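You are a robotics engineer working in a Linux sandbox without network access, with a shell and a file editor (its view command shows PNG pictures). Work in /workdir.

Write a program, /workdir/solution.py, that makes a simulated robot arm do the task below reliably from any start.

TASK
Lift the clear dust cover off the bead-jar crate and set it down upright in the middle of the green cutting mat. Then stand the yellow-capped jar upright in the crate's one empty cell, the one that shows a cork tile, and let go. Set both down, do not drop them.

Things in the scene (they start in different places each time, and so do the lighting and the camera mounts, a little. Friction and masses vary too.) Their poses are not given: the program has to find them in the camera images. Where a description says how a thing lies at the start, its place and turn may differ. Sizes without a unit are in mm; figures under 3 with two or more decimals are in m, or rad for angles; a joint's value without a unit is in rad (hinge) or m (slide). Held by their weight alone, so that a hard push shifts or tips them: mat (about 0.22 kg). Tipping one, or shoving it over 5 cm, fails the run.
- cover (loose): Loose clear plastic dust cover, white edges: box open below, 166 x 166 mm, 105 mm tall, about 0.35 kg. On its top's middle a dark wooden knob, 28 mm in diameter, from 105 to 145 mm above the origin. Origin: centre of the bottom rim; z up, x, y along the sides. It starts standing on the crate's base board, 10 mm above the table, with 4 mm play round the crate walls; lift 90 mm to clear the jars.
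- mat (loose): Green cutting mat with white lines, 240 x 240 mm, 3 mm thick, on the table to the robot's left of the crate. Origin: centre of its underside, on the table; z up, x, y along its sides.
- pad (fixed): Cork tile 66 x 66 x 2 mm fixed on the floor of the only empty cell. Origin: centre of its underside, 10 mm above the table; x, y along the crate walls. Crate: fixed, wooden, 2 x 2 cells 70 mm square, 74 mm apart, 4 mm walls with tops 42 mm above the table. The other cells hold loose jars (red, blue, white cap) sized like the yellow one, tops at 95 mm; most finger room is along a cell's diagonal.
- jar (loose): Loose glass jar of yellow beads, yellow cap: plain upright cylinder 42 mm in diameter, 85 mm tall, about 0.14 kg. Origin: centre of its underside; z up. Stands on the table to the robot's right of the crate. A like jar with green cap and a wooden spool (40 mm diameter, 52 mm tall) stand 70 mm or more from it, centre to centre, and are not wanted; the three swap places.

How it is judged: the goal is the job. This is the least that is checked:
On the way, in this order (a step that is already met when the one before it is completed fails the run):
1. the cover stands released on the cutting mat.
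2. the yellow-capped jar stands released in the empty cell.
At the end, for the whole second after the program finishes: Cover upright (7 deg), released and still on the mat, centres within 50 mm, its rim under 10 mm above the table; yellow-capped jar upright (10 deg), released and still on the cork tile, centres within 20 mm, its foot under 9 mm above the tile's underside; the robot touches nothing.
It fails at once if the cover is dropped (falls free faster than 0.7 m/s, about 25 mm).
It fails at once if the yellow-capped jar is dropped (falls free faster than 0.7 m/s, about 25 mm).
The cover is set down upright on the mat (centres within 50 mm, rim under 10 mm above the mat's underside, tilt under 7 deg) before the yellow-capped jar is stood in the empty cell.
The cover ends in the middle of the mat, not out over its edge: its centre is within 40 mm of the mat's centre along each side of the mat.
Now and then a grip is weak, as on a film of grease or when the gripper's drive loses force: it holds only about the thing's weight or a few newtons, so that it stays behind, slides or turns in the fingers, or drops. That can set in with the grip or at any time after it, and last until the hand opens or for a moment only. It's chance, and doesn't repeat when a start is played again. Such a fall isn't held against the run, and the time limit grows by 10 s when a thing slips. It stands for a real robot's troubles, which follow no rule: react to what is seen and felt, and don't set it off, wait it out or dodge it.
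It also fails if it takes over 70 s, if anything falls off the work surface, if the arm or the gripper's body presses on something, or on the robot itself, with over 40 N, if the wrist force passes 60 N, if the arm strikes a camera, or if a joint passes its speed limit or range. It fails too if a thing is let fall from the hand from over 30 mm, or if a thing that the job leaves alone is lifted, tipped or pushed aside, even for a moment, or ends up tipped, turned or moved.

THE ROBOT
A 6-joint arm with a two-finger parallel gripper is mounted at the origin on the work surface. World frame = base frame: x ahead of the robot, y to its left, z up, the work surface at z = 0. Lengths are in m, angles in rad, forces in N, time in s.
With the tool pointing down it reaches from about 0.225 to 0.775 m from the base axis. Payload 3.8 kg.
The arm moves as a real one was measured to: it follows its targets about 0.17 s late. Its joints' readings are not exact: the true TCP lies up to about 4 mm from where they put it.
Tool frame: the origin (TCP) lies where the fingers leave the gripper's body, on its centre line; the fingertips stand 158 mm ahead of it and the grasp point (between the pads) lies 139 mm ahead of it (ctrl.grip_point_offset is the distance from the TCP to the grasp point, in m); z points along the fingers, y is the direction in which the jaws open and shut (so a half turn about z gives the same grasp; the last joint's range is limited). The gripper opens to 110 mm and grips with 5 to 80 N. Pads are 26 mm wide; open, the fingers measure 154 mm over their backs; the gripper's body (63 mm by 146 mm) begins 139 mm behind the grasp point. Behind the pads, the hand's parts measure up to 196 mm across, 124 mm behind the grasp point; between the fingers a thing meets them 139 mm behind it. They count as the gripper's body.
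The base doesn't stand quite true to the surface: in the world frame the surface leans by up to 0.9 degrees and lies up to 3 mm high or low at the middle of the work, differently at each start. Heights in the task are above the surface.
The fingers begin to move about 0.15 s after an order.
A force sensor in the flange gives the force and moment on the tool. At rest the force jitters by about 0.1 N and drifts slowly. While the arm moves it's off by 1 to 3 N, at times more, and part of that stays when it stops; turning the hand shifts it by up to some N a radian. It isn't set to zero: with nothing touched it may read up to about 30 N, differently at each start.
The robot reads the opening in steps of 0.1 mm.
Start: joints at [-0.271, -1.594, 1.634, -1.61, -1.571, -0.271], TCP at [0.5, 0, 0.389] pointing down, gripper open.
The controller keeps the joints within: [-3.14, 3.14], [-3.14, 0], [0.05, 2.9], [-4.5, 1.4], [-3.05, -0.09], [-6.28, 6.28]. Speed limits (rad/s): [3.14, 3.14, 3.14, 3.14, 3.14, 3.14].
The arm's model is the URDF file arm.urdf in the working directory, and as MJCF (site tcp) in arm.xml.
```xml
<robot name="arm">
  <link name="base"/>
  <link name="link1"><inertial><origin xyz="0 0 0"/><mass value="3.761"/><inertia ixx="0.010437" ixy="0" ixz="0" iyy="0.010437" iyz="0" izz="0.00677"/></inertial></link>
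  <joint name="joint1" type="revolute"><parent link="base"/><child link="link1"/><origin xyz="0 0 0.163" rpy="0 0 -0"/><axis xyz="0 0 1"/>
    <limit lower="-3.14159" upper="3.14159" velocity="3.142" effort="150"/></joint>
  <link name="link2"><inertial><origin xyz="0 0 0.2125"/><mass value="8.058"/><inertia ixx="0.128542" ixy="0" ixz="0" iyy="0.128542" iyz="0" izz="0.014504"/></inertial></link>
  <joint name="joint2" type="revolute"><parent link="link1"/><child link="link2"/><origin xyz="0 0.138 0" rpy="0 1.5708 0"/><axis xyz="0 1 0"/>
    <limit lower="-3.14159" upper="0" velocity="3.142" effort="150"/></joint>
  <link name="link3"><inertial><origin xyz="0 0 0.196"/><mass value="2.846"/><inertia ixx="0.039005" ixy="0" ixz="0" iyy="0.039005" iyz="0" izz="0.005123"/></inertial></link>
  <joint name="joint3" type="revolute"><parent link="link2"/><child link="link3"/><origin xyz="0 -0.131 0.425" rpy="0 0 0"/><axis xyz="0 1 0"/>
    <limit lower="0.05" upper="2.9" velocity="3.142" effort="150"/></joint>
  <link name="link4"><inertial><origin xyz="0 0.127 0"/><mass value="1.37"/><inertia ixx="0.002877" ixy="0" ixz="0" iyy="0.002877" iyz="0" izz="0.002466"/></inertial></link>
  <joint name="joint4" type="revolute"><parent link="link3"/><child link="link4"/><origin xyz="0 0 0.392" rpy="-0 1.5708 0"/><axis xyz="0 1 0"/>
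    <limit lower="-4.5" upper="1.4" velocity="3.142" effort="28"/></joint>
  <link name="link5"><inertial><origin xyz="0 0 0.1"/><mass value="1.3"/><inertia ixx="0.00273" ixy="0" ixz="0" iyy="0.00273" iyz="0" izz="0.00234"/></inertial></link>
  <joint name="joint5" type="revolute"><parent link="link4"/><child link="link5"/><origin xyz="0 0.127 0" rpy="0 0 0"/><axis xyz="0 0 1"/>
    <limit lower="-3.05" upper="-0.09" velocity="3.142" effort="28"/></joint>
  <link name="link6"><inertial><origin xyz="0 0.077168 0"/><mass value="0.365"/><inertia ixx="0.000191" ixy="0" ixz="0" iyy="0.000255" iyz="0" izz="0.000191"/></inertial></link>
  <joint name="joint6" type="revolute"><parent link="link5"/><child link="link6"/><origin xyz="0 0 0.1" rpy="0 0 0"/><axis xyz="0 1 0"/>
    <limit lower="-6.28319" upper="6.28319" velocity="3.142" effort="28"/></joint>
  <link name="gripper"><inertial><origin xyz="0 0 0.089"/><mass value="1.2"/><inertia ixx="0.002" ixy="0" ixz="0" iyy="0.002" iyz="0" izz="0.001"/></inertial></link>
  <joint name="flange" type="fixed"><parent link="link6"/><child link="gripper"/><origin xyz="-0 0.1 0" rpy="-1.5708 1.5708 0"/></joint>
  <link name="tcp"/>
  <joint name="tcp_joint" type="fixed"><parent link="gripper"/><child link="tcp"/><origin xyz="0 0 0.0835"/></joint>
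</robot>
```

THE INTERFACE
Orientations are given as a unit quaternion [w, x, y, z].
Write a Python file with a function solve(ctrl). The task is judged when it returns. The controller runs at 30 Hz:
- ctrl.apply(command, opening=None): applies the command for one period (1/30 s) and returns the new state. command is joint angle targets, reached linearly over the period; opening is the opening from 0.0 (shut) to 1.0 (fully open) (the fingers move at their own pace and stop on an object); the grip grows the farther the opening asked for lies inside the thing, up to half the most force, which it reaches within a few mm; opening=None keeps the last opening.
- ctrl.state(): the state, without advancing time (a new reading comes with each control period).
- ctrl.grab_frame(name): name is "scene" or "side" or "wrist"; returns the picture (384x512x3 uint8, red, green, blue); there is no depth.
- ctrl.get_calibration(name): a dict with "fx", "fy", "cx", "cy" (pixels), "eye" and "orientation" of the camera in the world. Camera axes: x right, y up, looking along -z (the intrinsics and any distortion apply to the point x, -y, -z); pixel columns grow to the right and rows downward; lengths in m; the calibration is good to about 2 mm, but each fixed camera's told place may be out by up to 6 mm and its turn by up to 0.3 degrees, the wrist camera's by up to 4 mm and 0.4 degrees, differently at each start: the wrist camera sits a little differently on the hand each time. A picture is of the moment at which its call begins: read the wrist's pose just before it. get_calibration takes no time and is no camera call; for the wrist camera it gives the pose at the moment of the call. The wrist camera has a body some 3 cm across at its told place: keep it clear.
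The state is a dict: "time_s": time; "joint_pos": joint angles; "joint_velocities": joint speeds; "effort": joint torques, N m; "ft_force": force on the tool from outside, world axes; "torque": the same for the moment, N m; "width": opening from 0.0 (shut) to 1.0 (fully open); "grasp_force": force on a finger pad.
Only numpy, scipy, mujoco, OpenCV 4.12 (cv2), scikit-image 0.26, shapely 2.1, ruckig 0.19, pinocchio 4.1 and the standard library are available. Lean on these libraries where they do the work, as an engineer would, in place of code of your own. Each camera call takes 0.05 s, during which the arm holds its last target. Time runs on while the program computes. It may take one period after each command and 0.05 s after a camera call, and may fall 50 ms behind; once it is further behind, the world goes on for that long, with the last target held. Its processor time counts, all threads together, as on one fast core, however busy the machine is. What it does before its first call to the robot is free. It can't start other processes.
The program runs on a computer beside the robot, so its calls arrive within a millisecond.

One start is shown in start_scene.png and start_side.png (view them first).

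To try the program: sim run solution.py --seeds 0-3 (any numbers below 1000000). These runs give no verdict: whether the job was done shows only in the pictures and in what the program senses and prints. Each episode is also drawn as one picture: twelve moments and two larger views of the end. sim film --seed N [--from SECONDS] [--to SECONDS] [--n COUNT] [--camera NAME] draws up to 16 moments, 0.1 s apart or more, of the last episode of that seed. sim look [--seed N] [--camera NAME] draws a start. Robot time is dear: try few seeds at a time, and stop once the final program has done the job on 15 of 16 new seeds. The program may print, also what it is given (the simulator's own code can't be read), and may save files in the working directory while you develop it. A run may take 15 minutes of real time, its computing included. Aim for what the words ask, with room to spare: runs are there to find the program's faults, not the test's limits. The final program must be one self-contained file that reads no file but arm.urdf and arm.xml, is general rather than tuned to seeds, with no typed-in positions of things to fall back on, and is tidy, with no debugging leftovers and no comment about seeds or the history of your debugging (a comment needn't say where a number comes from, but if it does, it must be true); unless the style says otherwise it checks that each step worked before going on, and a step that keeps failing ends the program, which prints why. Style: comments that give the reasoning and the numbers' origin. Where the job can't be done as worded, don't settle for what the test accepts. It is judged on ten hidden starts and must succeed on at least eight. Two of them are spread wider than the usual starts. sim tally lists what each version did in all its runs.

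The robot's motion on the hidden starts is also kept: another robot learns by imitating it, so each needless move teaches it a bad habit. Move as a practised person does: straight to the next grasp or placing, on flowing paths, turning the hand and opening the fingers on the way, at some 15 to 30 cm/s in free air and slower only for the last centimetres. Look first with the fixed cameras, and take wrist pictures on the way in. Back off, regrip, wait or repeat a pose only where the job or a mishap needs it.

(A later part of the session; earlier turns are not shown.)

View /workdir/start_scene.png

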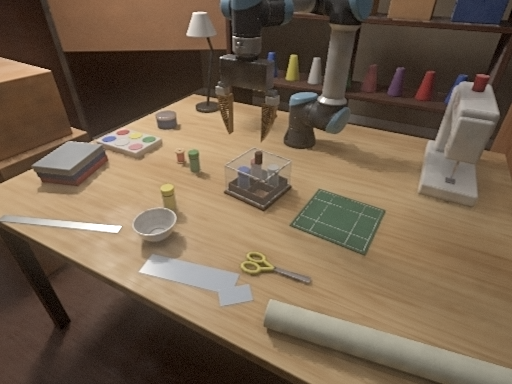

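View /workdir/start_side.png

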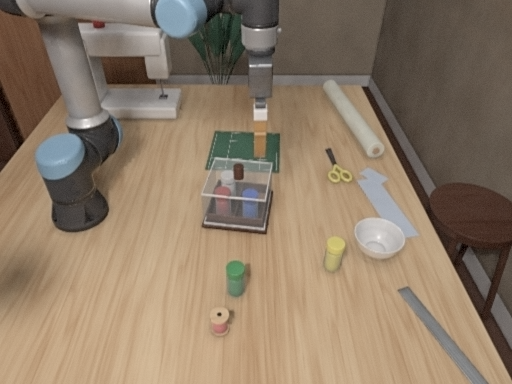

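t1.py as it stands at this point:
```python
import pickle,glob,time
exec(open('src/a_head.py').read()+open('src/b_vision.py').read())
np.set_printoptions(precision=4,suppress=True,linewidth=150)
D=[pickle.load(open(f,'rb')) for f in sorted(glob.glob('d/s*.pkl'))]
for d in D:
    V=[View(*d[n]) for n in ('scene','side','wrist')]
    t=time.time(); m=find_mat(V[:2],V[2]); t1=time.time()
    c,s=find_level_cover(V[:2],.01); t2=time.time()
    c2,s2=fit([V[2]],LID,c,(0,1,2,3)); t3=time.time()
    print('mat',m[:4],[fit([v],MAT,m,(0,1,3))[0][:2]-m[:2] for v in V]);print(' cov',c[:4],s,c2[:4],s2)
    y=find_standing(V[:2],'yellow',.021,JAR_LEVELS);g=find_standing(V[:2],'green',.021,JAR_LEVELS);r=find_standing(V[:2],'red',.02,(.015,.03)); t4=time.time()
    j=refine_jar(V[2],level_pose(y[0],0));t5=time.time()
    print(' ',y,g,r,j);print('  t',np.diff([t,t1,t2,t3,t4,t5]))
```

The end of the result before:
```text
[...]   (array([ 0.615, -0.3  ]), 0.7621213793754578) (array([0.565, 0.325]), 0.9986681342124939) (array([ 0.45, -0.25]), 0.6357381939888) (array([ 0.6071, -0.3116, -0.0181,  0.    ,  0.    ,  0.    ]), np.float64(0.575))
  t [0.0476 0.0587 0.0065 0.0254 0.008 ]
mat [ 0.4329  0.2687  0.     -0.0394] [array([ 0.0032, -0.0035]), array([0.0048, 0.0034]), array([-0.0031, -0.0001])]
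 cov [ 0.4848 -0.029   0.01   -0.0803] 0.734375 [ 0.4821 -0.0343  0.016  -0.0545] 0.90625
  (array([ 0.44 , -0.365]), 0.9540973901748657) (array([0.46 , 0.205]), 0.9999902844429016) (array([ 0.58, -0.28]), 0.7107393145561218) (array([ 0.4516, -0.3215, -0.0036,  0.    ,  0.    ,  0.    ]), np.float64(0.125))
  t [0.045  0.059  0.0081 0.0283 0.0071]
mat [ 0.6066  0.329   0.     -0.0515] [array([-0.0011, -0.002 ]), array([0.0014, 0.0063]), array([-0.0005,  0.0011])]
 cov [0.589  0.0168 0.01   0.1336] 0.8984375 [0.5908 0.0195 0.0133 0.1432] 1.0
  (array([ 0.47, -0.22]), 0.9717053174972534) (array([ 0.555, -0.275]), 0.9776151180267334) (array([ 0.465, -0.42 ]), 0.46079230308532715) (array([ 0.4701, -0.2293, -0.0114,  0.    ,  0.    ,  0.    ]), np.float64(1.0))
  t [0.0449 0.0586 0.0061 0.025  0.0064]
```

```bash
cd /workdir; cat > src/c_arm.py <<'E'
# ------------------------------------------------------------------ moving

PERIOD = 1 / 30
CAMERA_TIME = 0.05
ARM_LAG = 0.17
# Speed, acceleration and jerk limits of a stroke.
TRAVEL = (0.28, 0.9, 6.0)
LIFT = (0.22, 0.8, 6.0)
TURN = (1.3, 4.0, 25.0)
CREEP = (0.018, 0.3, 6.0)
# Fingers down and jaws along world y; the wrist camera is then on the side away from the base.
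TOOL_DOWN = np.diag([-1.0, 1.0, -1.0])


class Stroke:
    """A smooth rest-to-rest change of the hand's pose. Overlapping strokes add up to a curve."""

    def __init__(self, change, limits, start):
        self.change, self.start = np.asarray(change, float), start
        length = max(np.linalg.norm(self.change[:3]), 1e-6)
        angle = max(np.linalg.norm(self.change[3:]), 1e-6)
        bounds = np.minimum(np.array(limits) / length, np.array(TURN) / angle).clip(max=1e4)
        request = ruckig.InputParameter(1)
        request.current_position, request.target_position = [0.0], [1.0]
        request.max_velocity, request.max_acceleration, request.max_jerk = bounds[:, None].tolist()
        self.profile = ruckig.Trajectory(1)
        ruckig.Ruckig(1).calculate(request, self.profile)

    @property
    def end(self):
        return self.start + self.profile.duration

    def progress(self, time):
        return self.profile.at_time(min(max(time - self.start, 0.0), self.profile.duration))[0][0]

    def time_to_cover(self, distance):
        """How long after its start the stroke has gone `distance` metres."""
        times = np.linspace(0, self.profile.duration, 60)
        gone = [self.progress(self.start + t) * np.linalg.norm(self.change[:3]) for t in times]
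        return float(np.interp(distance, gone, times))

    def time_to_within(self, distance):
        return self.time_to_cover(np.linalg.norm(self.change[:3]) - distance)


class Arm:
    """Steers the grasp point along a sum of strokes and keeps track of what the hand feels."""

    def __init__(self, ctrl, model):
        self.ctrl, self.model, self.data = ctrl, model, mujoco.MjData(model)
        self.state = ctrl.state()
        self.joints = np.array(self.state["joint_pos"])
        self.origin = level_pose(self.position, self.position[Z])
        self.strokes, self.clock = [], 0.0
        self.opening = FULL_OPENING
        self.forces = deque([np.array(self.state["ft_force"])], maxlen=30)
        self.watch = None  # called after every step; raises Mishap if something is amiss

    def forward(self, joints):
        self.data.qpos[:] = joints
        mujoco.mj_kinematics(self.model, self.data)
        axes = self.data.site("tcp").xmat.reshape(3, 3).copy()
        return self.data.site("tcp").xpos + self.ctrl.grip_point_offset * axes[:, 2], axes

    def inverse(self, pose):
        """Joint angles for a pose, by Newton steps from the last ones commanded."""
        joints, wanted = self.joints.copy(), turn(pose) @ TOOL_DOWN
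        jacobian = np.zeros((6, 6))
        for _ in range(3):
            point, axes = self.forward(joints)
            error = np.append(pose[:3] - point, cv2.Rodrigues(wanted @ axes.T)[0])
            mujoco.mj_comPos(self.model, self.data)
            mujoco.mj_jac(self.model, self.data, jacobian[:3], jacobian[3:], point,
                          self.model.body("gripper").id)
            joints += np.linalg.solve(jacobian.T @ jacobian + 1e-5 * np.eye(6), jacobian.T @ error)
        low, high = self.model.jnt_range.T
        # 0.08 rad a period is three quarters of the joints' speed limit.
        if np.any(joints < low) or np.any(joints > high) or max(abs(joints - self.joints)) > 0.08:
            raise Failure("the way leads out of the arm's reach")
        return joints

    @property
    def position(self):
        """Measured grasp point."""
        return self.forward(self.state["joint_pos"])[0]

    @property
    def width(self):
        return self.state["width"] * FULL_OPENING

    @property
    def force(self):
        """Wrist force, averaged over two readings."""
        return np.mean(list(self.forces)[-2:], axis=0)

    @property
    def target(self):
        return self.origin + sum(s.change * s.progress(self.clock) for s in self.strokes)

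    @property
    def goal(self):
        return self.origin + sum(s.change for s in self.strokes)

    @property
    def end(self):
        return max([self.clock] + [s.end for s in self.strokes])

    def add(self, change, limits, start=None):
        self.strokes.append(Stroke(change, limits, self.clock if start is None else start))
        return self.strokes[-1]

    def steer(self, pose):
        """Bend the motion under way so that it ends at `pose`."""
        return self.add(pose - self.goal, (0.1, 0.4, 3.0))

    def arc(self, pose, height, leave=None, enter=None, aside=0.002):
        """Queue one curve: up to `height`, across, and down to `pose`.

        The hand stays within `aside` of the vertical while it is below `leave` at the start
        and below `enter` at the end. Returns the strokes across and down.
        """
        here = self.goal
        height = max(height, here[Z], pose[Z])
        up = self.add(level_pose((0, 0), height - here[Z]), LIFT)
        change = pose - here
        change[Z] = 0
        across = self.add(change, TRAVEL)
        down = self.add(level_pose((0, 0), pose[Z] - height), LIFT)
        if leave is not None:
            across.start += max(up.time_to_cover(leave - here[Z]) - across.time_to_cover(aside), 0)
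        sunk = down.time_to_cover(height - (pose[Z] if enter is None else enter))
        down.start = max(across.start + across.time_to_within(aside) - sunk,
                         across.end - down.profile.duration, up.end)
        return across, down

    def halt(self, pose):
        self.strokes, self.origin = [], np.array(pose)

    def brake(self):
        """Drop the queued strokes and run out smoothly from the present speed."""
        here = self.target
        self.clock += PERIOD
        step = self.target - here
        self.watch = None
        for share in (0.8, 0.6, 0.4, 0.2):
            here = here + share * step
            self.halt(here)
            self.step()

    def step(self, advance=PERIOD):
        self.clock += advance
        self.origin = self.origin + sum(s.change for s in self.strokes if s.end <= self.clock)
        self.strokes = [s for s in self.strokes if s.end > self.clock]
        self.joints = self.inverse(self.target)
        self.state = self.ctrl.apply(self.joints, self.opening / FULL_OPENING)
        self.forces.append(np.array(self.state["ft_force"]))
        if self.watch:
            self.watch()

    def run(self, until=None):
        until = self.end if until is None else until
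        while self.clock < until:
            self.step()

    def look(self, camera):
        self.state = self.ctrl.state()
        calibration = self.ctrl.get_calibration(camera)
        return View(self.ctrl.grab_frame(camera), calibration,
                    self.finger_hulls() if camera == "wrist" else ())

    def finger_hulls(self):
        """Corners of a wedge round each finger: as seen in the pictures, plus 4 mm to spare."""
        point, axes = self.forward(self.state["joint_pos"])
        inner = self.width / 2 - 0.004
        wedge = np.array([[x, inner + y, z] for x in (-0.017, 0.017) for y, z in
                          ((0, 0.023), (0.012, 0.023), (0, -0.13), (0.062, -0.13))])
        return [point + (wedge * [1, side, 1]) @ axes.T for side in (-1, 1)]


E
cat > probe.py <<'E'
import pickle,time,os
exec(''.join(open('src/'+f).read() for f in ('a_head.py','b_vision.py','c_arm.py')))
np.set_printoptions(precision=4,suppress=True,linewidth=150)
def solve(ctrl):
    model=mujoco.MjModel.from_xml_path('arm.xml')
    arm=Arm(ctrl,model); log=[]; fr=[]
    print(arm.forward(arm.joints))
    arm.watch=lambda: log.append(dict(arm.state,tg=arm.target,pos=arm.position,op=arm.opening))
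    def look(n,tag):
        s=ctrl.state(); c=ctrl.get_calibration(n); v=arm.look(n); fr.append((tag,n,v.image,c,s,v.clear)); return v
    F=[look(n,'start') for n in ('scene','side')]; W=look('wrist','start')
    mat=find_mat(F,W); c,_=find_level_cover(F,.01); c,_=fit([W],LID,c,(0,1,2,3))
    jar=level_pose(find_standing(F,'yellow',.021,JAR_LEVELS)[0],0)
    arm.opening=.06
    a,d=arm.arc(level_pose(c,c[2]+.132),0,enter=c[2]+.18)
    arm.run(a.end-.1); v=look('wrist','cov1'); c2,s=fit([v],LID,c,(0,1,2,3)); print(c,c2,s)
    arm.steer(level_pose(c2,c2[2]+.132)); arm.run(); arm.opening=.02; arm.run(arm.clock+.9); look('wrist','covheld')
    z=arm.goal[2]
    a,d=arm.arc(level_pose(mat,z-.007+.012,wrap(mat[3]-c2[3],QUARTER)),z+.11,leave=z+.095,enter=z+.06)
    arm.run(a.start+.6); look('wrist','carry'); arm.run(d.end+.3)
    def touch():
        f0=arm.force; arm.add(level_pose((0,0),-.025),CREEP)
        while arm.strokes:
            arm.step()
            if arm.force[2]-f0[2]>3: break
        g=arm.target; print('touch',g,arm.position); g[2]=arm.position[2]; arm.halt(g); arm.run(arm.clock+.3)
    touch(); arm.opening=.07; arm.run(arm.clock+.6); look('wrist','rel')
    a,d=arm.arc(level_pose(jar,.16),.24,leave=.19,enter=.2,aside=.01)
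    for k in range(6):
        arm.run(a.start+(k+1)/6*a.profile.duration); v=look('wrist','pass%d'%k)
    jar,s=refine_jar(v,jar); print(jar,s); 
    arm.run()
    g=level_pose(jar,.075); arm.arc(g,0,enter=.13); arm.run(arm.clock+.3); look('wrist','jar2'); arm.run(); arm.opening=.034; arm.run(arm.clock+.9); look('wrist','jarheld')
    a,d=arm.arc(level_pose(c,.21),.21,leave=.18); arm.run(a.end-.4); look('wrist','jarcarry'); arm.run(arm.end+.3); look('wrist','jarover'); look('scene','end');look('side','end')
    g[2]+=.01; a,d=arm.arc(g,.21,enter=.18); arm.run(d.end+.3); touch(); arm.opening=.07; arm.run(arm.clock+.6)
    pickle.dump((log,fr),open('d/p%d.pkl'%(c[0]*1e4),'wb'))
E
sim run probe.py --seeds 0,7; ls d
```

```text
seed 0: ran (20.78 s, 0.07 s of it while the program computed)
  peaks (forces smoothed over 0.04 s; joint_speed as a share of its limit): {'wrist_N': 19.36, 'joint_speed': 0.26}
  printed:
    (array([0.5 , 0.  , 0.25]), array([[-1., -0., -0.],
           [-0.,  1.,  0.],
           [ 0.,  0., -1.]]))
    [0.4527 0.0275 0.0149 0.1062 0.     0.    ] [0.4529 0.0277 0.0148 0.1062 0.     0.    ] 0.6875
    touch [ 0.4236  0.2941  0.139  -0.2082  0.      0.    ] [0.4237 0.2941 0.142 ]
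    [ 0.3589 -0.356  -0.0019  0.      0.      0.    ] 1.0
    touch [ 0.3589 -0.356   0.0722  0.      0.      0.    ] [ 0.3589 -0.3559  0.075 ]
seed 7: ran (19.72 s, 0.07 s of it while the program computed)
  peaks (forces smoothed over 0.04 s; joint_speed as a share of its limit): {'wrist_N': 18.11, 'joint_speed': 0.2}
  printed:
    (array([0.5 , 0.  , 0.25]), array([[-1.,  0., -0.],
           [ 0.,  1.,  0.],
           [ 0.,  0., -1.]]))
    [0.5908 0.0195 0.0133 0.1432 0.     0.    ] [0.5909 0.0188 0.0137 0.1443 0.     0.    ] 0.75
    touch [ 0.6066  0.329   0.1397 -0.1958  0.      0.    ] [0.6066 0.329  0.1426]
    [ 0.4709 -0.2233 -0.005   0.      0.      0.    ] 0.975
    touch [ 0.4709 -0.2233  0.0722  0.      0.      0.    ] [ 0.4708 -0.2233  0.0751]
seed 0 drawn, picture: /workdir/pics/film_10_0.png
seed 7 drawn, picture: /workdir/pics/film_10_7.png
2 run
p4526.pkl
p5908.pkl
s1799212875099_1055.pkl
s1799212875487_1054.pkl
s1799212875546_1052.pkl
s1799212875785_1053.pkl
s1799212878205_1547.pkl
s1799212878323_1550.pkl
s1799212878696_1553.pkl
s1799212879121_1556.pkl
```

```bash
cd /workdir; cat > t2.py <<'E'
import pickle,numpy as np,cv2
import matplotlib; matplotlib.use('Agg'); import matplotlib.pyplot as plt
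E
python t2.py; cat > plot.py <<'E'
import numpy as np,cv2
def plot(t,panels,fn,W=1700,H=190):
    out=[]
    for name,Y in panels:
        Y=np.asarray(Y,float).reshape(len(t),-1); im=np.full((H,W,3),255,np.uint8); lo,hi=Y.min(),Y.max()+1e-9
        X=(t-t[0])/(t[-1]-t[0])*(W-1)
        for s in range(int(t[0])+1,int(t[-1])+1):
            x=int((s-t[0])/(t[-1]-t[0])*(W-1)); cv2.line(im,(x,0),(x,H),(225,225,225)); cv2.putText(im,str(s),(x,H-3),0,.35,(0,0,0))
        for y,c in zip(Y.T,[(0,0,220),(0,150,0),(220,0,0),(0,0,0)]):
            cv2.polylines(im,[np.int32(np.c_[X,H-8-(y-lo)/(hi-lo)*(H-16)]*8)],0,c,1,cv2.LINE_AA,3)
        cv2.putText(im,'%s %.3f..%.3f'%(name,lo,hi),(5,14),0,.5,(0,0,0)); im[-1]=0; out.append(im)
    cv2.imwrite(fn,np.vstack(out))
def plotlog(log,fn):
    g=lambda k:np.array([l[k] for l in log]); t=g('time_s'); p=g('pos')
    f=g('ft_force');tq=g('torque')
    plot(t,[('pos',p),('speed',np.r_[0,np.linalg.norm(np.diff(p,axis=0),axis=1)/np.diff(t)]),('F',np.clip(f-f[0],-8,8)),('T',tq-tq[0]),('w',np.c_[g('width')*.11,g('op')]),('grasp',g('grasp_force'))],fn)
E
cat > t2.py <<'E'
import pickle;from plot import *
log,fr=pickle.load(open('d/p4526.pkl','rb')); plotlog(log,'pl.png')
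ims=[(f[2][:,:,::-1]*(0.6+0.4*f[5][...,None])).astype(np.uint8) for f in fr if f[1]=='wrist' and f[0] not in('start','pass0','pass5')]
cv2.imwrite('m.png',np.vstack([np.hstack(ims[i:i+3]) for i in (0,3,6,9)]))
for i,l in enumerate(log):
    if 6.3<l['time_s']<8.3 or 1.4<l['time_s']<2.6: print('%.2f tz %.4f z %.4f'%(l['time_s'],l['tg'][2],l['pos'][2]),np.round(l['ft_force']-log[0]['ft_force'],1),'%.4f %.3f %.1f'%(l['width']*.11,l['op'],l['grasp_force']))
E
python t2.py
```

View /workdir/pl.png

View /workdir/m.png

```text
1.43 tz 0.1468 z 0.1483 [ 0.1  0.2 -0.4] 0.0600 0.020 0.0
1.47 tz 0.1468 z 0.1478 [ 0.2  0.6 -0.2] 0.0585 0.020 0.0
1.50 tz 0.1468 z 0.1475 [ 0.   0.7 -0.2] 0.0509 0.020 0.0
1.53 tz 0.1468 z 0.1473 [-0.1  0.6 -0. ] 0.0401 0.020 0.0
1.57 tz 0.1468 z 0.1471 [-0.1  0.4  0. ] 0.0302 0.020 0.0
1.60 tz 0.1468 z 0.1470 [-0.7  0.2  1.4] 0.0252 0.020 28.2
1.63 tz 0.1468 z 0.1470 [-1.3  0.5  3.2] 0.0250 0.020 40.0
1.67 tz 0.1468 z 0.1470 [-1.3  0.7  3.3] 0.0250 0.020 40.0
1.70 tz 0.1468 z 0.1470 [-1.5  0.6  3.6] 0.0250 0.020 40.0
1.73 tz 0.1468 z 0.1470 [-1.8  0.7  3.7] 0.0250 0.020 40.0
1.77 tz 0.1468 z 0.1470 [-1.7  0.6  3.8] 0.0250 0.020 40.0
1.80 tz 0.1468 z 0.1470 [-1.4  0.7  3.7] 0.0250 0.020 40.0
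1.83 tz 0.1468 z 0.1470 [-1.5  0.6  3.6] 0.0250 0.020 40.0
1.87 tz 0.1468 z 0.1470 [-1.4  0.7  3.9] 0.0250 0.020 40.0
1.90 tz 0.1468 z 0.1470 [-1.4  0.9  3.9] 0.0250 0.020 40.0
1.93 tz 0.1468 z 0.1470 [-1.4  0.8  4. ] 0.0250 0.020 40.0
1.97 tz 0.1468 z 0.1470 [-1.4  0.7  4. ] 0.0250 0.020 40.0
2.00 tz 0.1468 z 0.1470 [-1.5  0.5  4.1] 0.0250 0.020 40.0
2.03 tz 0.1468 z 0.1470 [-1.4  0.8  4. ] 0.0250 0.020 40.0
2.07 tz 0.1468 z 0.1470 [-1.4  0.6  3.8] 0.0250 0.020 40.0
2.10 tz 0.1468 z 0.1470 [-1.5  0.6  3.9] 0.0250 0.020 40.0
2.13 tz 0.1468 z 0.1470 [-1.4  0.7  4. ] 0.0250 0.020 40.0
2.17 tz 0.1468 z 0.1470 [-1.6  0.7  3.9] 0.0250 0.020 40.0
2.20 tz 0.1468 z 0.1470 [-1.6  0.7  3.9] 0.0250 0.020 40.0
2.28 tz 0.1468 z 0.1470 [-1.6  0.5  3.9] 0.0250 0.020 40.0
2.32 tz 0.1471 z 0.1470 [-1.4  0.7  3.7] 0.0250 0.020 40.0
2.35 tz 0.1478 z 0.1470 [-1.1  0.5  3.3] 0.0250 0.020 40.0
2.38 tz 0.1492 z 0.1470 [ 0.1  0.4 -0.1] 0.0250 0.020 40.0
2.42 tz 0.1514 z 0.1471 [ 0.3  0.8 -3. ] 0.0250 0.020 40.0
2.45 tz 0.1545 z 0.1475 [-0.   0.7 -3.8] 0.0250 0.020 40.0
2.48 tz 0.1585 z 0.1482 [-0.2  0.2 -4.2] 0.0250 0.020 40.0
2.52 tz 0.1634 z 0.1496 [-0.2  0.1 -4.4] 0.0250 0.020 40.0
2.55 tz 0.1691 z 0.1516 [-0.   0.3 -4.4] 0.0250 0.020 40.0
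2.58 tz 0.1756 z 0.1543 [ 0.1  0.5 -4.3] 0.0250 0.020 40.0
6.33 tz 0.1420 z 0.1420 [ 1.7 -0.3 -0.4] 0.0667 0.070 0.0
6.37 tz 0.1420 z 0.1420 [ 1.6 -0.3 -0.2] 0.0684 0.070 0.0
6.40 tz 0.1420 z 0.1420 [ 1.6 -0.4 -0.3] 0.0692 0.070 0.0
6.43 tz 0.1420 z 0.1420 [ 1.6 -0.3 -0.2] 0.0696 0.070 0.0
6.47 tz 0.1420 z 0.1420 [ 1.5 -0.2 -0.1] 0.0697 0.070 0.0
6.50 tz 0.1420 z 0.1420 [ 1.8 -0.1 -0.2] 0.0699 0.070 0.0
6.53 tz 0.1420 z 0.1420 [ 1.7 -0.3 -0.1] 0.0700 0.070 0.0
6.57 tz 0.1420 z 0.1420 [ 1.6 -0.4 -0.4] 0.0700 0.070 0.0
6.60 tz 0.1420 z 0.1420 [ 1.7 -0.3 -0.2] 0.0700 0.070 0.0
6.63 tz 0.1420 z 0.1420 [ 1.6 -0.1 -0.2] 0.0700 0.070 0.0
6.72 tz 0.1421 z 0.1420 [ 1.4 -0.4 -0.3] 0.0700 0.070 0.0
6.75 tz 0.1423 z 0.1420 [ 1.8 -0.1  0. ] 0.0700 0.070 0.0
6.78 tz 0.1430 z 0.1420 [ 1.5 -0.1 -0.2] 0.0700 0.070 0.0
6.82 tz 0.1444 z 0.1421 [ 1.7 -0.2 -0.6] 0.0700 0.070 0.0
6.85 tz 0.1466 z 0.1423 [ 2.  -0.2 -0.4] 0.0700 0.070 0.0
6.88 tz 0.1497 z 0.1428 [ 1.7  0.  -0.4] 0.0700 0.070 0.0
6.92 tz 0.1537 z 0.1436 [ 0.8 -0.  -0.5] 0.0700 0.070 0.0
6.95 tz 0.1586 z 0.1450 [ 1.  -0.2 -0.7] 0.0700 0.070 0.0
6.98 tz 0.1644 z 0.1470 [ 1.3  0.1 -1.1] 0.0700 0.070 0.0
7.02 tz 0.1709 z 0.1497 [ 1.2 -0.2 -1.4] 0.0700 0.070 0.0
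7.05 tz 0.1779 z 0.1532 [ 1.3 -0.4 -0.8] 0.0700 0.070 0.0
7.08 tz 0.1851 z 0.1574 [ 1.6  0.6 -1.1] 0.0700 0.070 0.0
7.12 tz 0.1924 z 0.1624 [ 1.1  1.4 -0.6] 0.0700 0.070 0.0
7.15 tz 0.1998 z 0.1680 [1.9 1.4 0.2] 0.0700 0.070 0.0
7.18 tz 0.2070 z 0.1741 [ 1.   1.8 -0.3] 0.0700 0.070 0.0
7.22 tz 0.2138 z 0.1806 [ 1.1  2.  -0.9] 0.0700 0.070 0.0
7.25 tz 0.2200 z 0.1873 [ 1.   1.5 -1.7] 0.0700 0.070 0.0
7.28 tz 0.2254 z 0.1941 [ 1.7  1.  -0.8] 0.0700 0.070 0.0
7.32 tz 0.2300 z 0.2008 [2.1 1.9 0.2] 0.0700 0.070 0.0
7.35 tz 0.2336 z 0.2073 [2.6 1.1 1.3] 0.0700 0.070 0.0
7.38 tz 0.2364 z 0.2134 [1.5 1.3 0.8] 0.0700 0.070 0.0
7.47 tz 0.2383 z 0.2257 [ 0.7 -0.9  1.2] 0.0700 0.070 0.0
7.50 tz 0.2393 z 0.2291 [1.2 0.7 1.1] 0.0700 0.070 0.0
7.53 tz 0.2398 z 0.2317 [1.6 1.8 0.2] 0.0700 0.070 0.0
7.57 tz 0.2400 z 0.2339 [ 1.7  1.5 -0.5] 0.0700 0.070 0.0
7.60 tz 0.2400 z 0.2356 [ 1.5  1.3 -0.3] 0.0700 0.070 0.0
7.63 tz 0.2400 z 0.2370 [ 0.7  0.9 -0.1] 0.0700 0.070 0.0
7.67 tz 0.2400 z 0.2380 [ 0.2  1.1 -0.9] 0.0700 0.070 0.0
7.70 tz 0.2400 z 0.2387 [ 1.   1.2 -0.9] 0.0700 0.070 0.0
7.73 tz 0.2400 z 0.2392 [0.6 1.8 0.3] 0.0700 0.070 0.0
7.77 tz 0.2400 z 0.2395 [0.6 1.1 0.1] 0.0700 0.070 0.0
7.80 tz 0.2400 z 0.2397 [1.5 1.1 0.2] 0.0700 0.070 0.0
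7.83 tz 0.2400 z 0.2399 [1.5 1.3 0.2] 0.0700 0.070 0.0
7.87 tz 0.2400 z 0.2400 [1.4 0.6 0.7] 0.0700 0.070 0.0
7.90 tz 0.2400 z 0.2401 [1.2 1.7 0.9] 0.0700 0.070 0.0
7.98 tz 0.2400 z 0.2401 [-0.4 -2.6 -0.1] 0.0700 0.070 0.0
8.02 tz 0.2400 z 0.2401 [ 0.6 -0.7 -0.5] 0.0700 0.070 0.0
8.05 tz 0.2400 z 0.2401 [ 0.7  1.6 -1. ] 0.0700 0.070 0.0
8.08 tz 0.2400 z 0.2401 [1.1 1.9 0.2] 0.0700 0.070 0.0
8.12 tz 0.2400 z 0.2401 [0.2 1.2 0.4] 0.0700 0.070 0.0
8.15 tz 0.2400 z 0.2401 [-0.3 -0.1 -0.3] 0.0700 0.070 0.0
8.18 tz 0.2400 z 0.2401 [0.7 1.5 0. ] 0.0700 0.070 0.0
8.22 tz 0.2400 z 0.2401 [-0.   1.4  0.2] 0.0700 0.070 0.0
8.25 tz 0.2400 z 0.2401 [ 1.2 -0.4 -0.1] 0.0700 0.070 0.0
8.28 tz 0.2400 z 0.2401 [ 1.6  0.7 -0.7] 0.0700 0.070 0.0
Traceback (most recent call last):
  File "/workdir/t2.py", line 2, in <module>
    import matplotlib; matplotlib.use('Agg'); import matplotlib.pyplot as plt
    ^^^^^^^^^^^^^^^^^
ModuleNotFoundError: No module named 'matplotlib'
```

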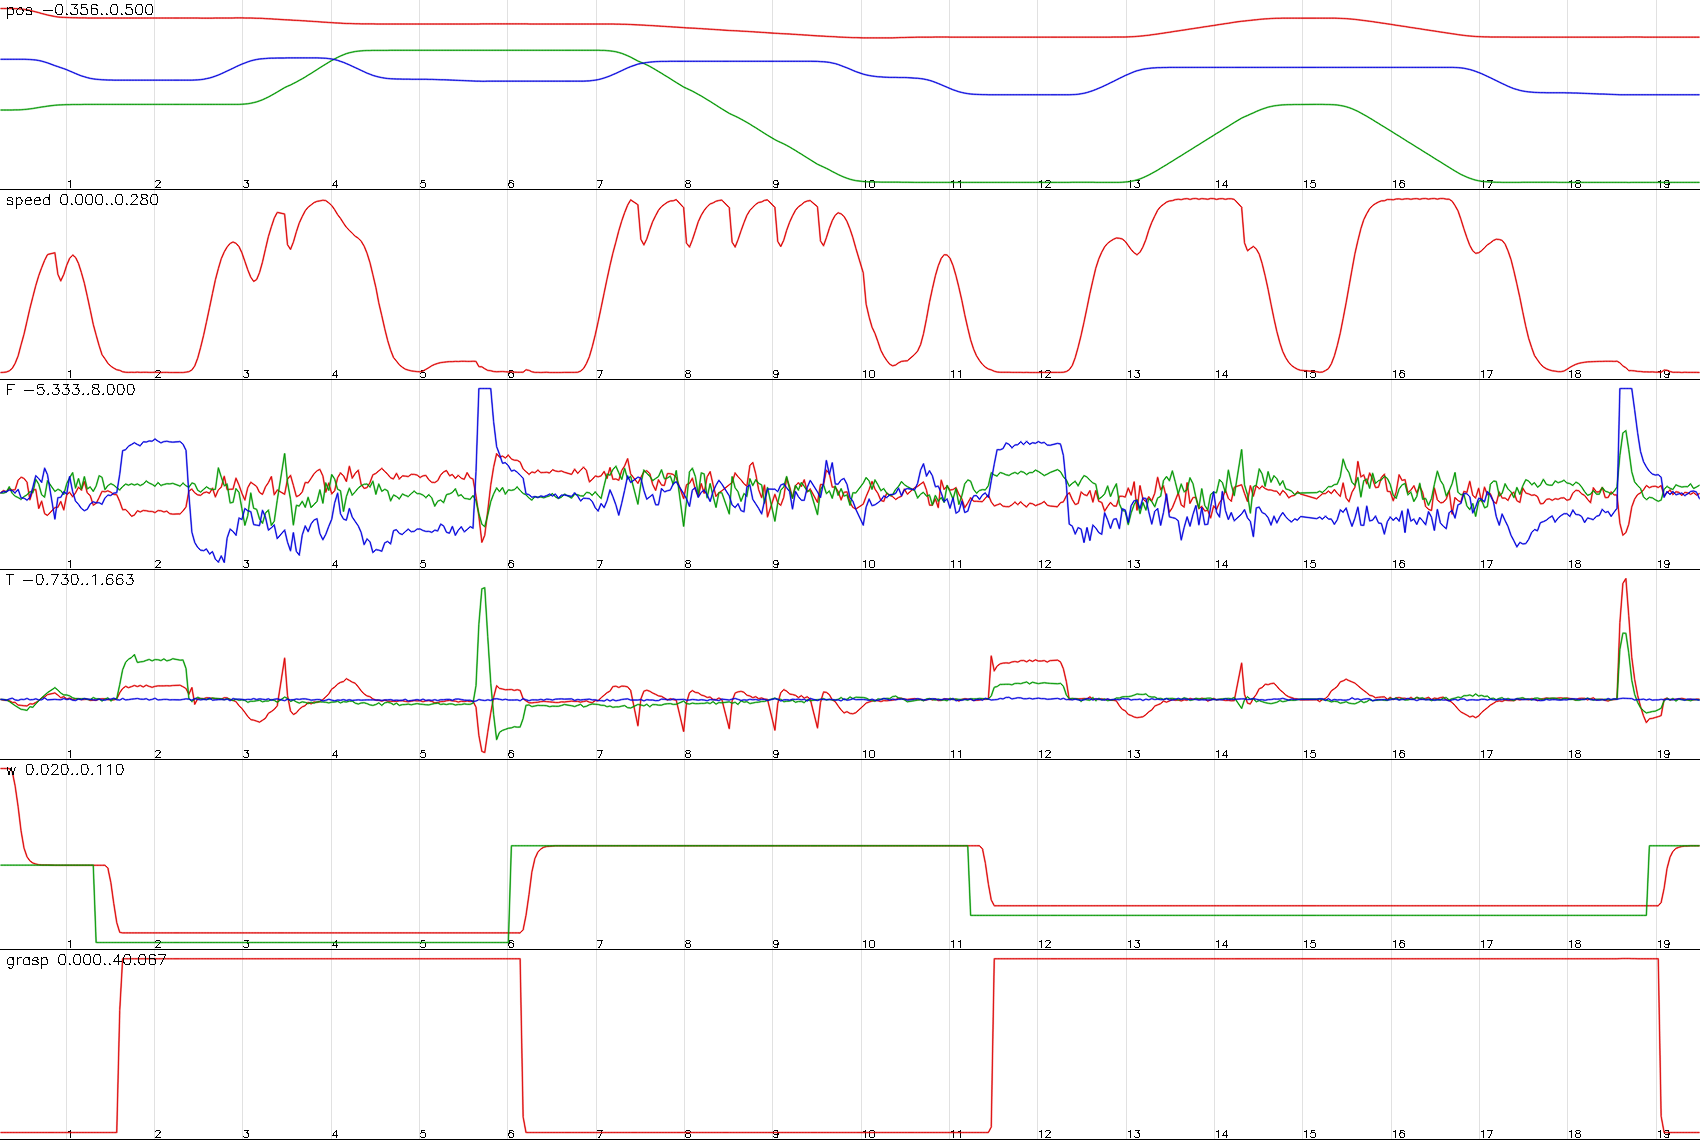

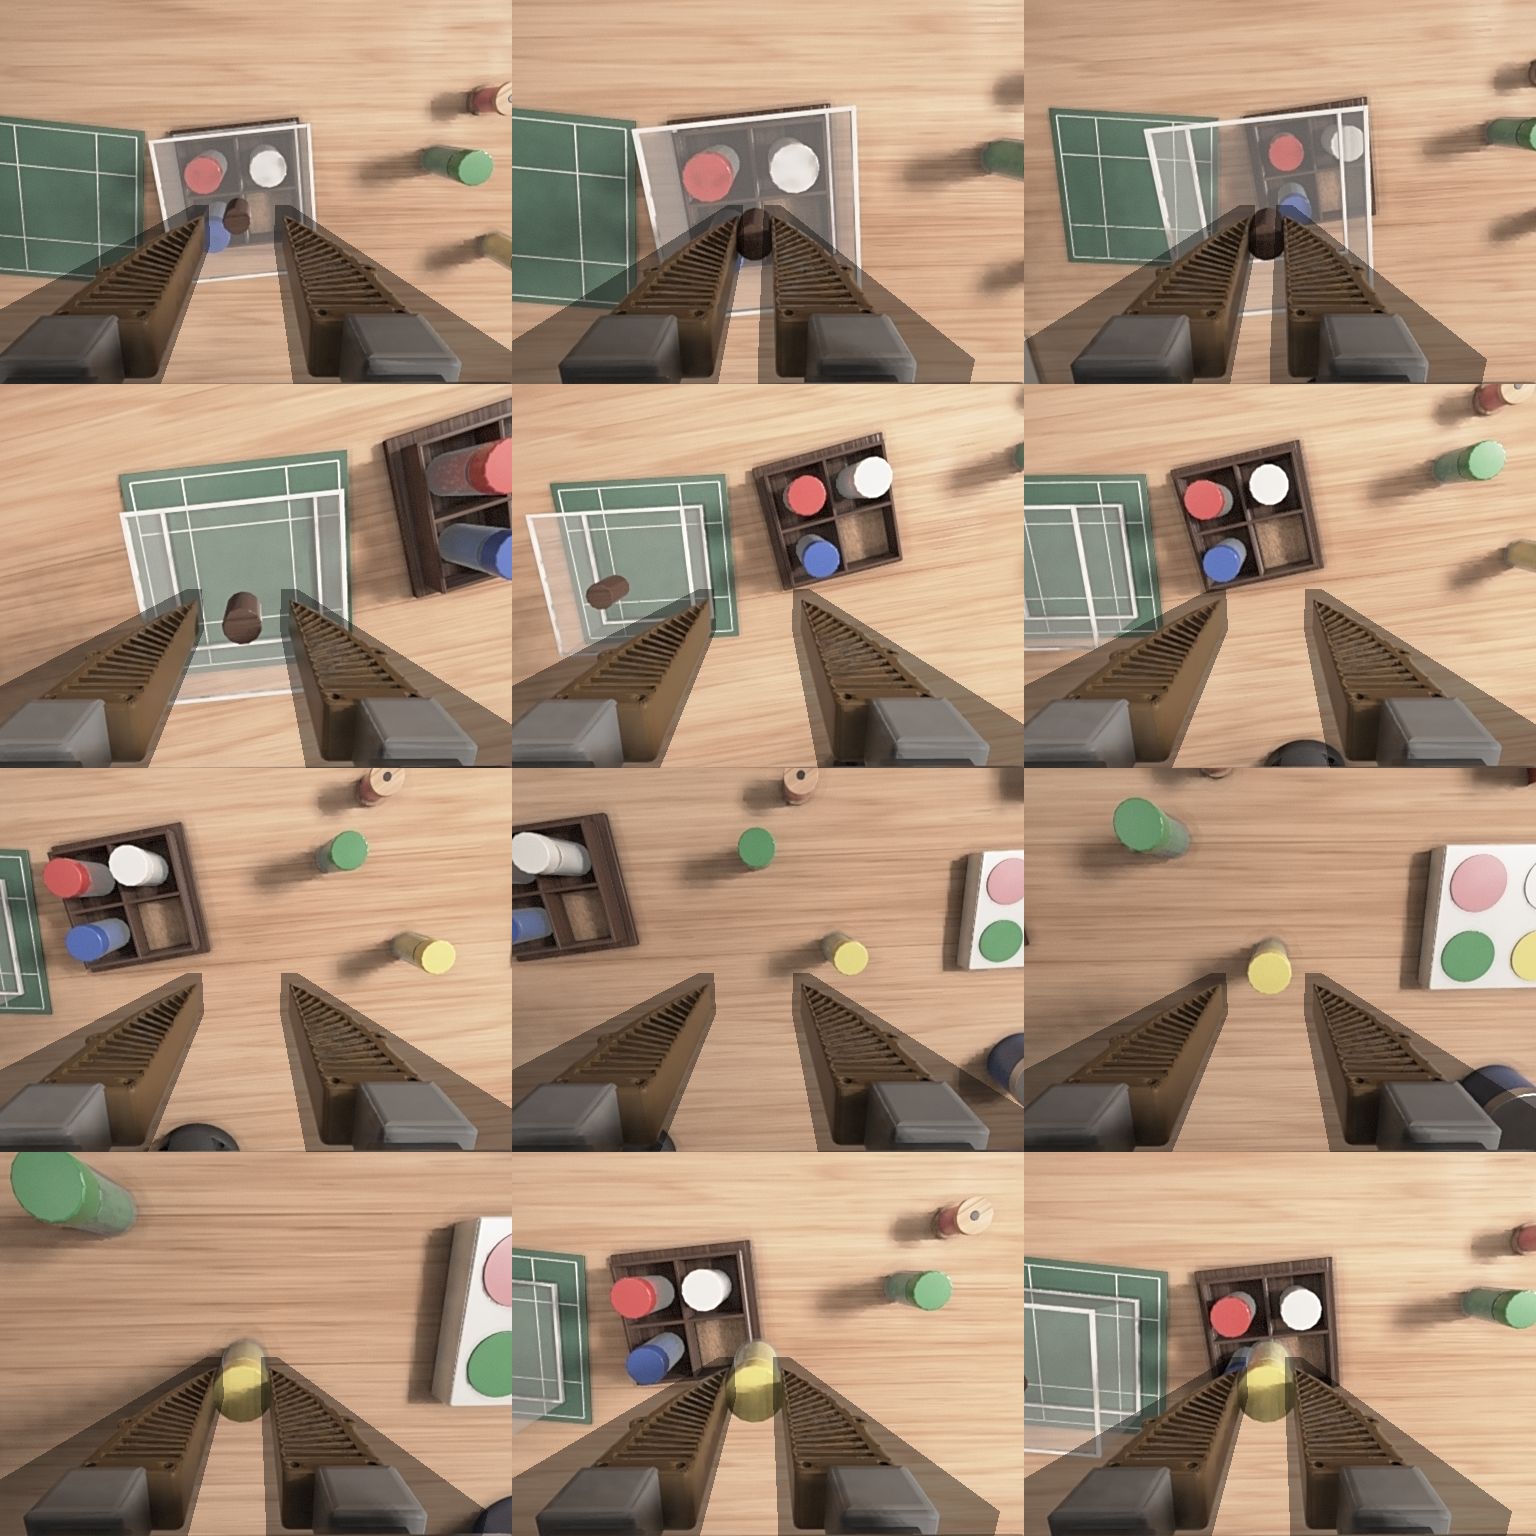

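```bash
cd /workdir; cat > t3.py <<'E'
import pickle,glob,time
exec(open('src/a_head.py').read()+open('src/b_vision.py').read())
np.set_printoptions(precision=4,suppress=True,linewidth=150)
for fn,c,j in (('d/p4526.pkl',[0.4529,0.0277,0.0148,0.1062,0,0],[.3589,-.356,0,0,0,0]),('d/p5908.pkl',[0.5909,0.0188,0.0137,0.1443,0,0],[.4709,-.2233,0,0,0,0])):
    log,fr=pickle.load(open(fn,'rb')); V={}
    for tag,n,im,cal,s,clear in fr:
        if n=='wrist': v=View(im,cal); v.clear=clear; V[tag]=v
    c=np.array(c); b=c.copy(); b[2]-=.01
    for t in ('start','cov1','covheld'): print('lid',t,V[t].eye,*fit([V[t]],LID,c,(0,1,2,3)))
    for h in (.0805,.0815,.0825,.0835): print(h,*fit([V[t] for t in ('start','cov1')],Outline(*square(h,.1035,16),white_line),c,(0,1,2,3),slack=.3))
    T=('pass1','pass2','pass3','jarcarry','jarover')
    for t in T: print('board',t,V[t].eye,*fit([V[t]],BOARD,b,(0,1,2,3)))
    for h in (.086,.087,.088,.089,.090,.091): print(h,*fit([V[t] for t in T],Outline(*square(h,.01,16),dark_to_wood),b,(0,1,2,3),slack=.4))
    T=('pass3','pass4','pass5','jar2')
    for t in T+('jarheld',): print('cap',t,V[t].eye,*refine_jar(V[t],np.array(j)))
    for r in (.020,.0205,.021,.0215): print(r,*fit([V[t] for t in T],Outline(*circle(r,.085,40),yellow_to_other),j,(0,1,2),(.005,.003),slack=.3))
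    for l in log:
        if l['grasp_force']>39: print(round(l['width']*.11,4),end=' ') if np.random.rand()<.05 else 0
    print()
E
python t3.py
```

```text
lid start [ 0.5847 -0.0114  0.4521] [0.4527 0.0275 0.015  0.1062 0.     0.    ] 0.859375
lid cov1 [0.5521 0.0078 0.434 ] [0.4529 0.0277 0.0148 0.1062 0.     0.    ] 0.6875
lid covheld [0.5376 0.0163 0.3491] [0.4532 0.0268 0.0146 0.1038 0.     0.    ] 0.625
0.0805 [0.4543 0.0272 0.0189 0.1058 0.     0.    ] 0.5625
0.0815 [0.4528 0.0276 0.0148 0.1055 0.     0.    ] 0.5546875
0.0825 [0.4512 0.028  0.0105 0.1042 0.     0.    ] 0.5703125
0.0835 [0.4496 0.0283 0.0066 0.1037 0.     0.    ] 0.484375
board pass1 [0.4896 0.1109 0.4422] [0.4538 0.0318 0.005  0.1017 0.     0.    ] 0.84375
board pass2 [ 0.4769 -0.0154  0.4422] [0.4526 0.0307 0.0053 0.105  0.     0.    ] 0.96875
board pass3 [ 0.464  -0.1416  0.4422] [0.4516 0.0279 0.0063 0.1036 0.     0.    ] 0.71875
board jarcarry [ 0.5165 -0.0729  0.4119] [0.4519 0.0291 0.014  0.1043 0.     0.    ] 0.5625
board jarover [0.5373 0.0159 0.4119] [0.4536 0.0302 0.0038 0.1063 0.     0.    ] 0.6875
0.086 [0.4538 0.0298 0.0133 0.106  0.     0.    ] 0.26875
0.087 [0.4531 0.0301 0.0091 0.1049 0.     0.    ] 0.271875
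0.088 [0.4529 0.0305 0.0029 0.1032 0.     0.    ] 0.303125
0.089 [0.4523 0.0307 0.0001 0.1045 0.     0.    ] 0.409375
0.09 [ 0.4517  0.0314 -0.0038  0.1054  0.      0.    ] 0.40625
0.091 [ 0.4516  0.032  -0.0087  0.1043  0.      0.    ] 0.30625
cap pass3 [ 0.464  -0.1416  0.4422] [ 0.359  -0.3582 -0.0066  0.      0.      0.    ] 0.95
cap pass4 [ 0.4518 -0.2589  0.4422] [ 0.3583 -0.3568 -0.0064  0.      0.      0.    ] 1.0
cap pass5 [ 0.4409 -0.3592  0.3912] [ 0.3589 -0.356  -0.0019  0.      0.      0.    ] 0.975
cap jar2 [ 0.4424 -0.3671  0.3617] [ 0.359  -0.3563 -0.0014  0.      0.      0.    ] 0.925
cap jarheld [ 0.4437 -0.3673  0.2773] [ 0.3626 -0.3624  0.0044  0.      0.      0.    ] 0.1
0.02 [ 0.3597 -0.3555 -0.0012  0.      0.      0.    ] 0.275
0.0205 [ 0.3592 -0.356  -0.0028  0.      0.      0.    ] 0.44375
0.021 [ 0.3586 -0.3561 -0.0035  0.      0.      0.    ] 0.41875
0.0215 [ 0.3584 -0.3562 -0.0047  0.      0.      0.    ] 0.3125
0.025 0.025 0.025 0.025 0.025 0.025 0.039 0.039 0.039 0.039 0.039 0.039 0.039 0.039 0.039 0.039 0.039 0.039 0.039 0.039 0.039 0.039 0.039 0.039 0.039 
lid start [ 0.5847 -0.0114  0.4521] [0.5908 0.0195 0.0133 0.1432 0.     0.    ] 1.0
lid cov1 [0.6604 0.0045 0.4181] [0.5909 0.0188 0.0137 0.1443 0.     0.    ] 0.75
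lid covheld [0.6756 0.0074 0.3479] [0.5913 0.0195 0.0138 0.1429 0.     0.    ] 0.625
0.0805 [0.591  0.019  0.0171 0.1402 0.     0.    ] 0.46875
0.0815 [0.5908 0.0191 0.0139 0.1432 0.     0.    ] 0.6484375
0.0825 [0.5908 0.0193 0.01   0.1419 0.     0.    ] 0.4609375
0.0835 [0.5909 0.0196 0.0059 0.1418 0.     0.    ] 0.484375
board pass1 [0.6595 0.185  0.4416] [0.5942 0.0252 0.0188 0.1407 0.     0.    ] 0.6875
board pass2 [0.6312 0.0709 0.4423] [0.5923 0.022  0.0053 0.1439 0.     0.    ] 0.953125
board pass3 [ 0.6049 -0.0345  0.4422] [0.5909 0.021  0.0047 0.1426 0.     0.    ] 1.0
board jarcarry [ 0.6367 -0.0722  0.412 ] [0.59   0.0199 0.0116 0.1403 0.     0.    ] 0.609375
board jarover [0.6755 0.0079 0.4119] [0.5926 0.0208 0.0038 0.1435 0.     0.    ] 0.65625
0.086 [0.5937 0.0202 0.0143 0.1424 0.     0.    ] 0.296875
0.087 [0.5921 0.0206 0.0078 0.1467 0.     0.    ] 0.2125
0.088 [0.5919 0.0211 0.0034 0.1471 0.     0.    ] 0.290625
0.089 [ 0.5914  0.0213 -0.0003  0.1453  0.      0.    ] 0.45
0.09 [ 0.5909  0.021  -0.0049  0.1445  0.      0.    ] 0.384375
0.091 [ 0.5907  0.0213 -0.0094  0.145   0.      0.    ] 0.315625
cap pass3 [ 0.6049 -0.0345  0.4422] [ 0.4705 -0.2273 -0.0084  0.      0.      0.    ] 0.95
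cap pass4 [ 0.5764 -0.1485  0.4409] [ 0.4704 -0.2247 -0.0076  0.      0.      0.    ] 0.775
cap pass5 [ 0.5567 -0.2255  0.3885] [ 0.4709 -0.2233 -0.0047  0.      0.      0.    ] 0.95
cap jar2 [ 0.5554 -0.2337  0.3617] [ 0.4711 -0.2233 -0.0042  0.      0.      0.    ] 0.9
cap jarheld [ 0.5556 -0.2347  0.2773] [ 0.4746 -0.2288  0.0025  0.      0.      0.    ] 0.1
0.02 [ 0.473  -0.2231  0.0003  0.      0.      0.    ] 0.325
0.0205 [ 0.4722 -0.2233 -0.0007  0.      0.      0.    ] 0.53125
0.021 [ 0.4716 -0.2235 -0.0026  0.      0.      0.    ] 0.44375
0.0215 [ 0.4713 -0.224  -0.0042  0.      0.      0.    ] 0.2875
0.025 0.025 0.025 0.025 0.025 0.025 0.025 0.025 0.025 0.025 0.025 0.039 0.039 0.039 0.039 0.039 0.039 0.039 0.039 0.039 0.039 0.039 0.039
```

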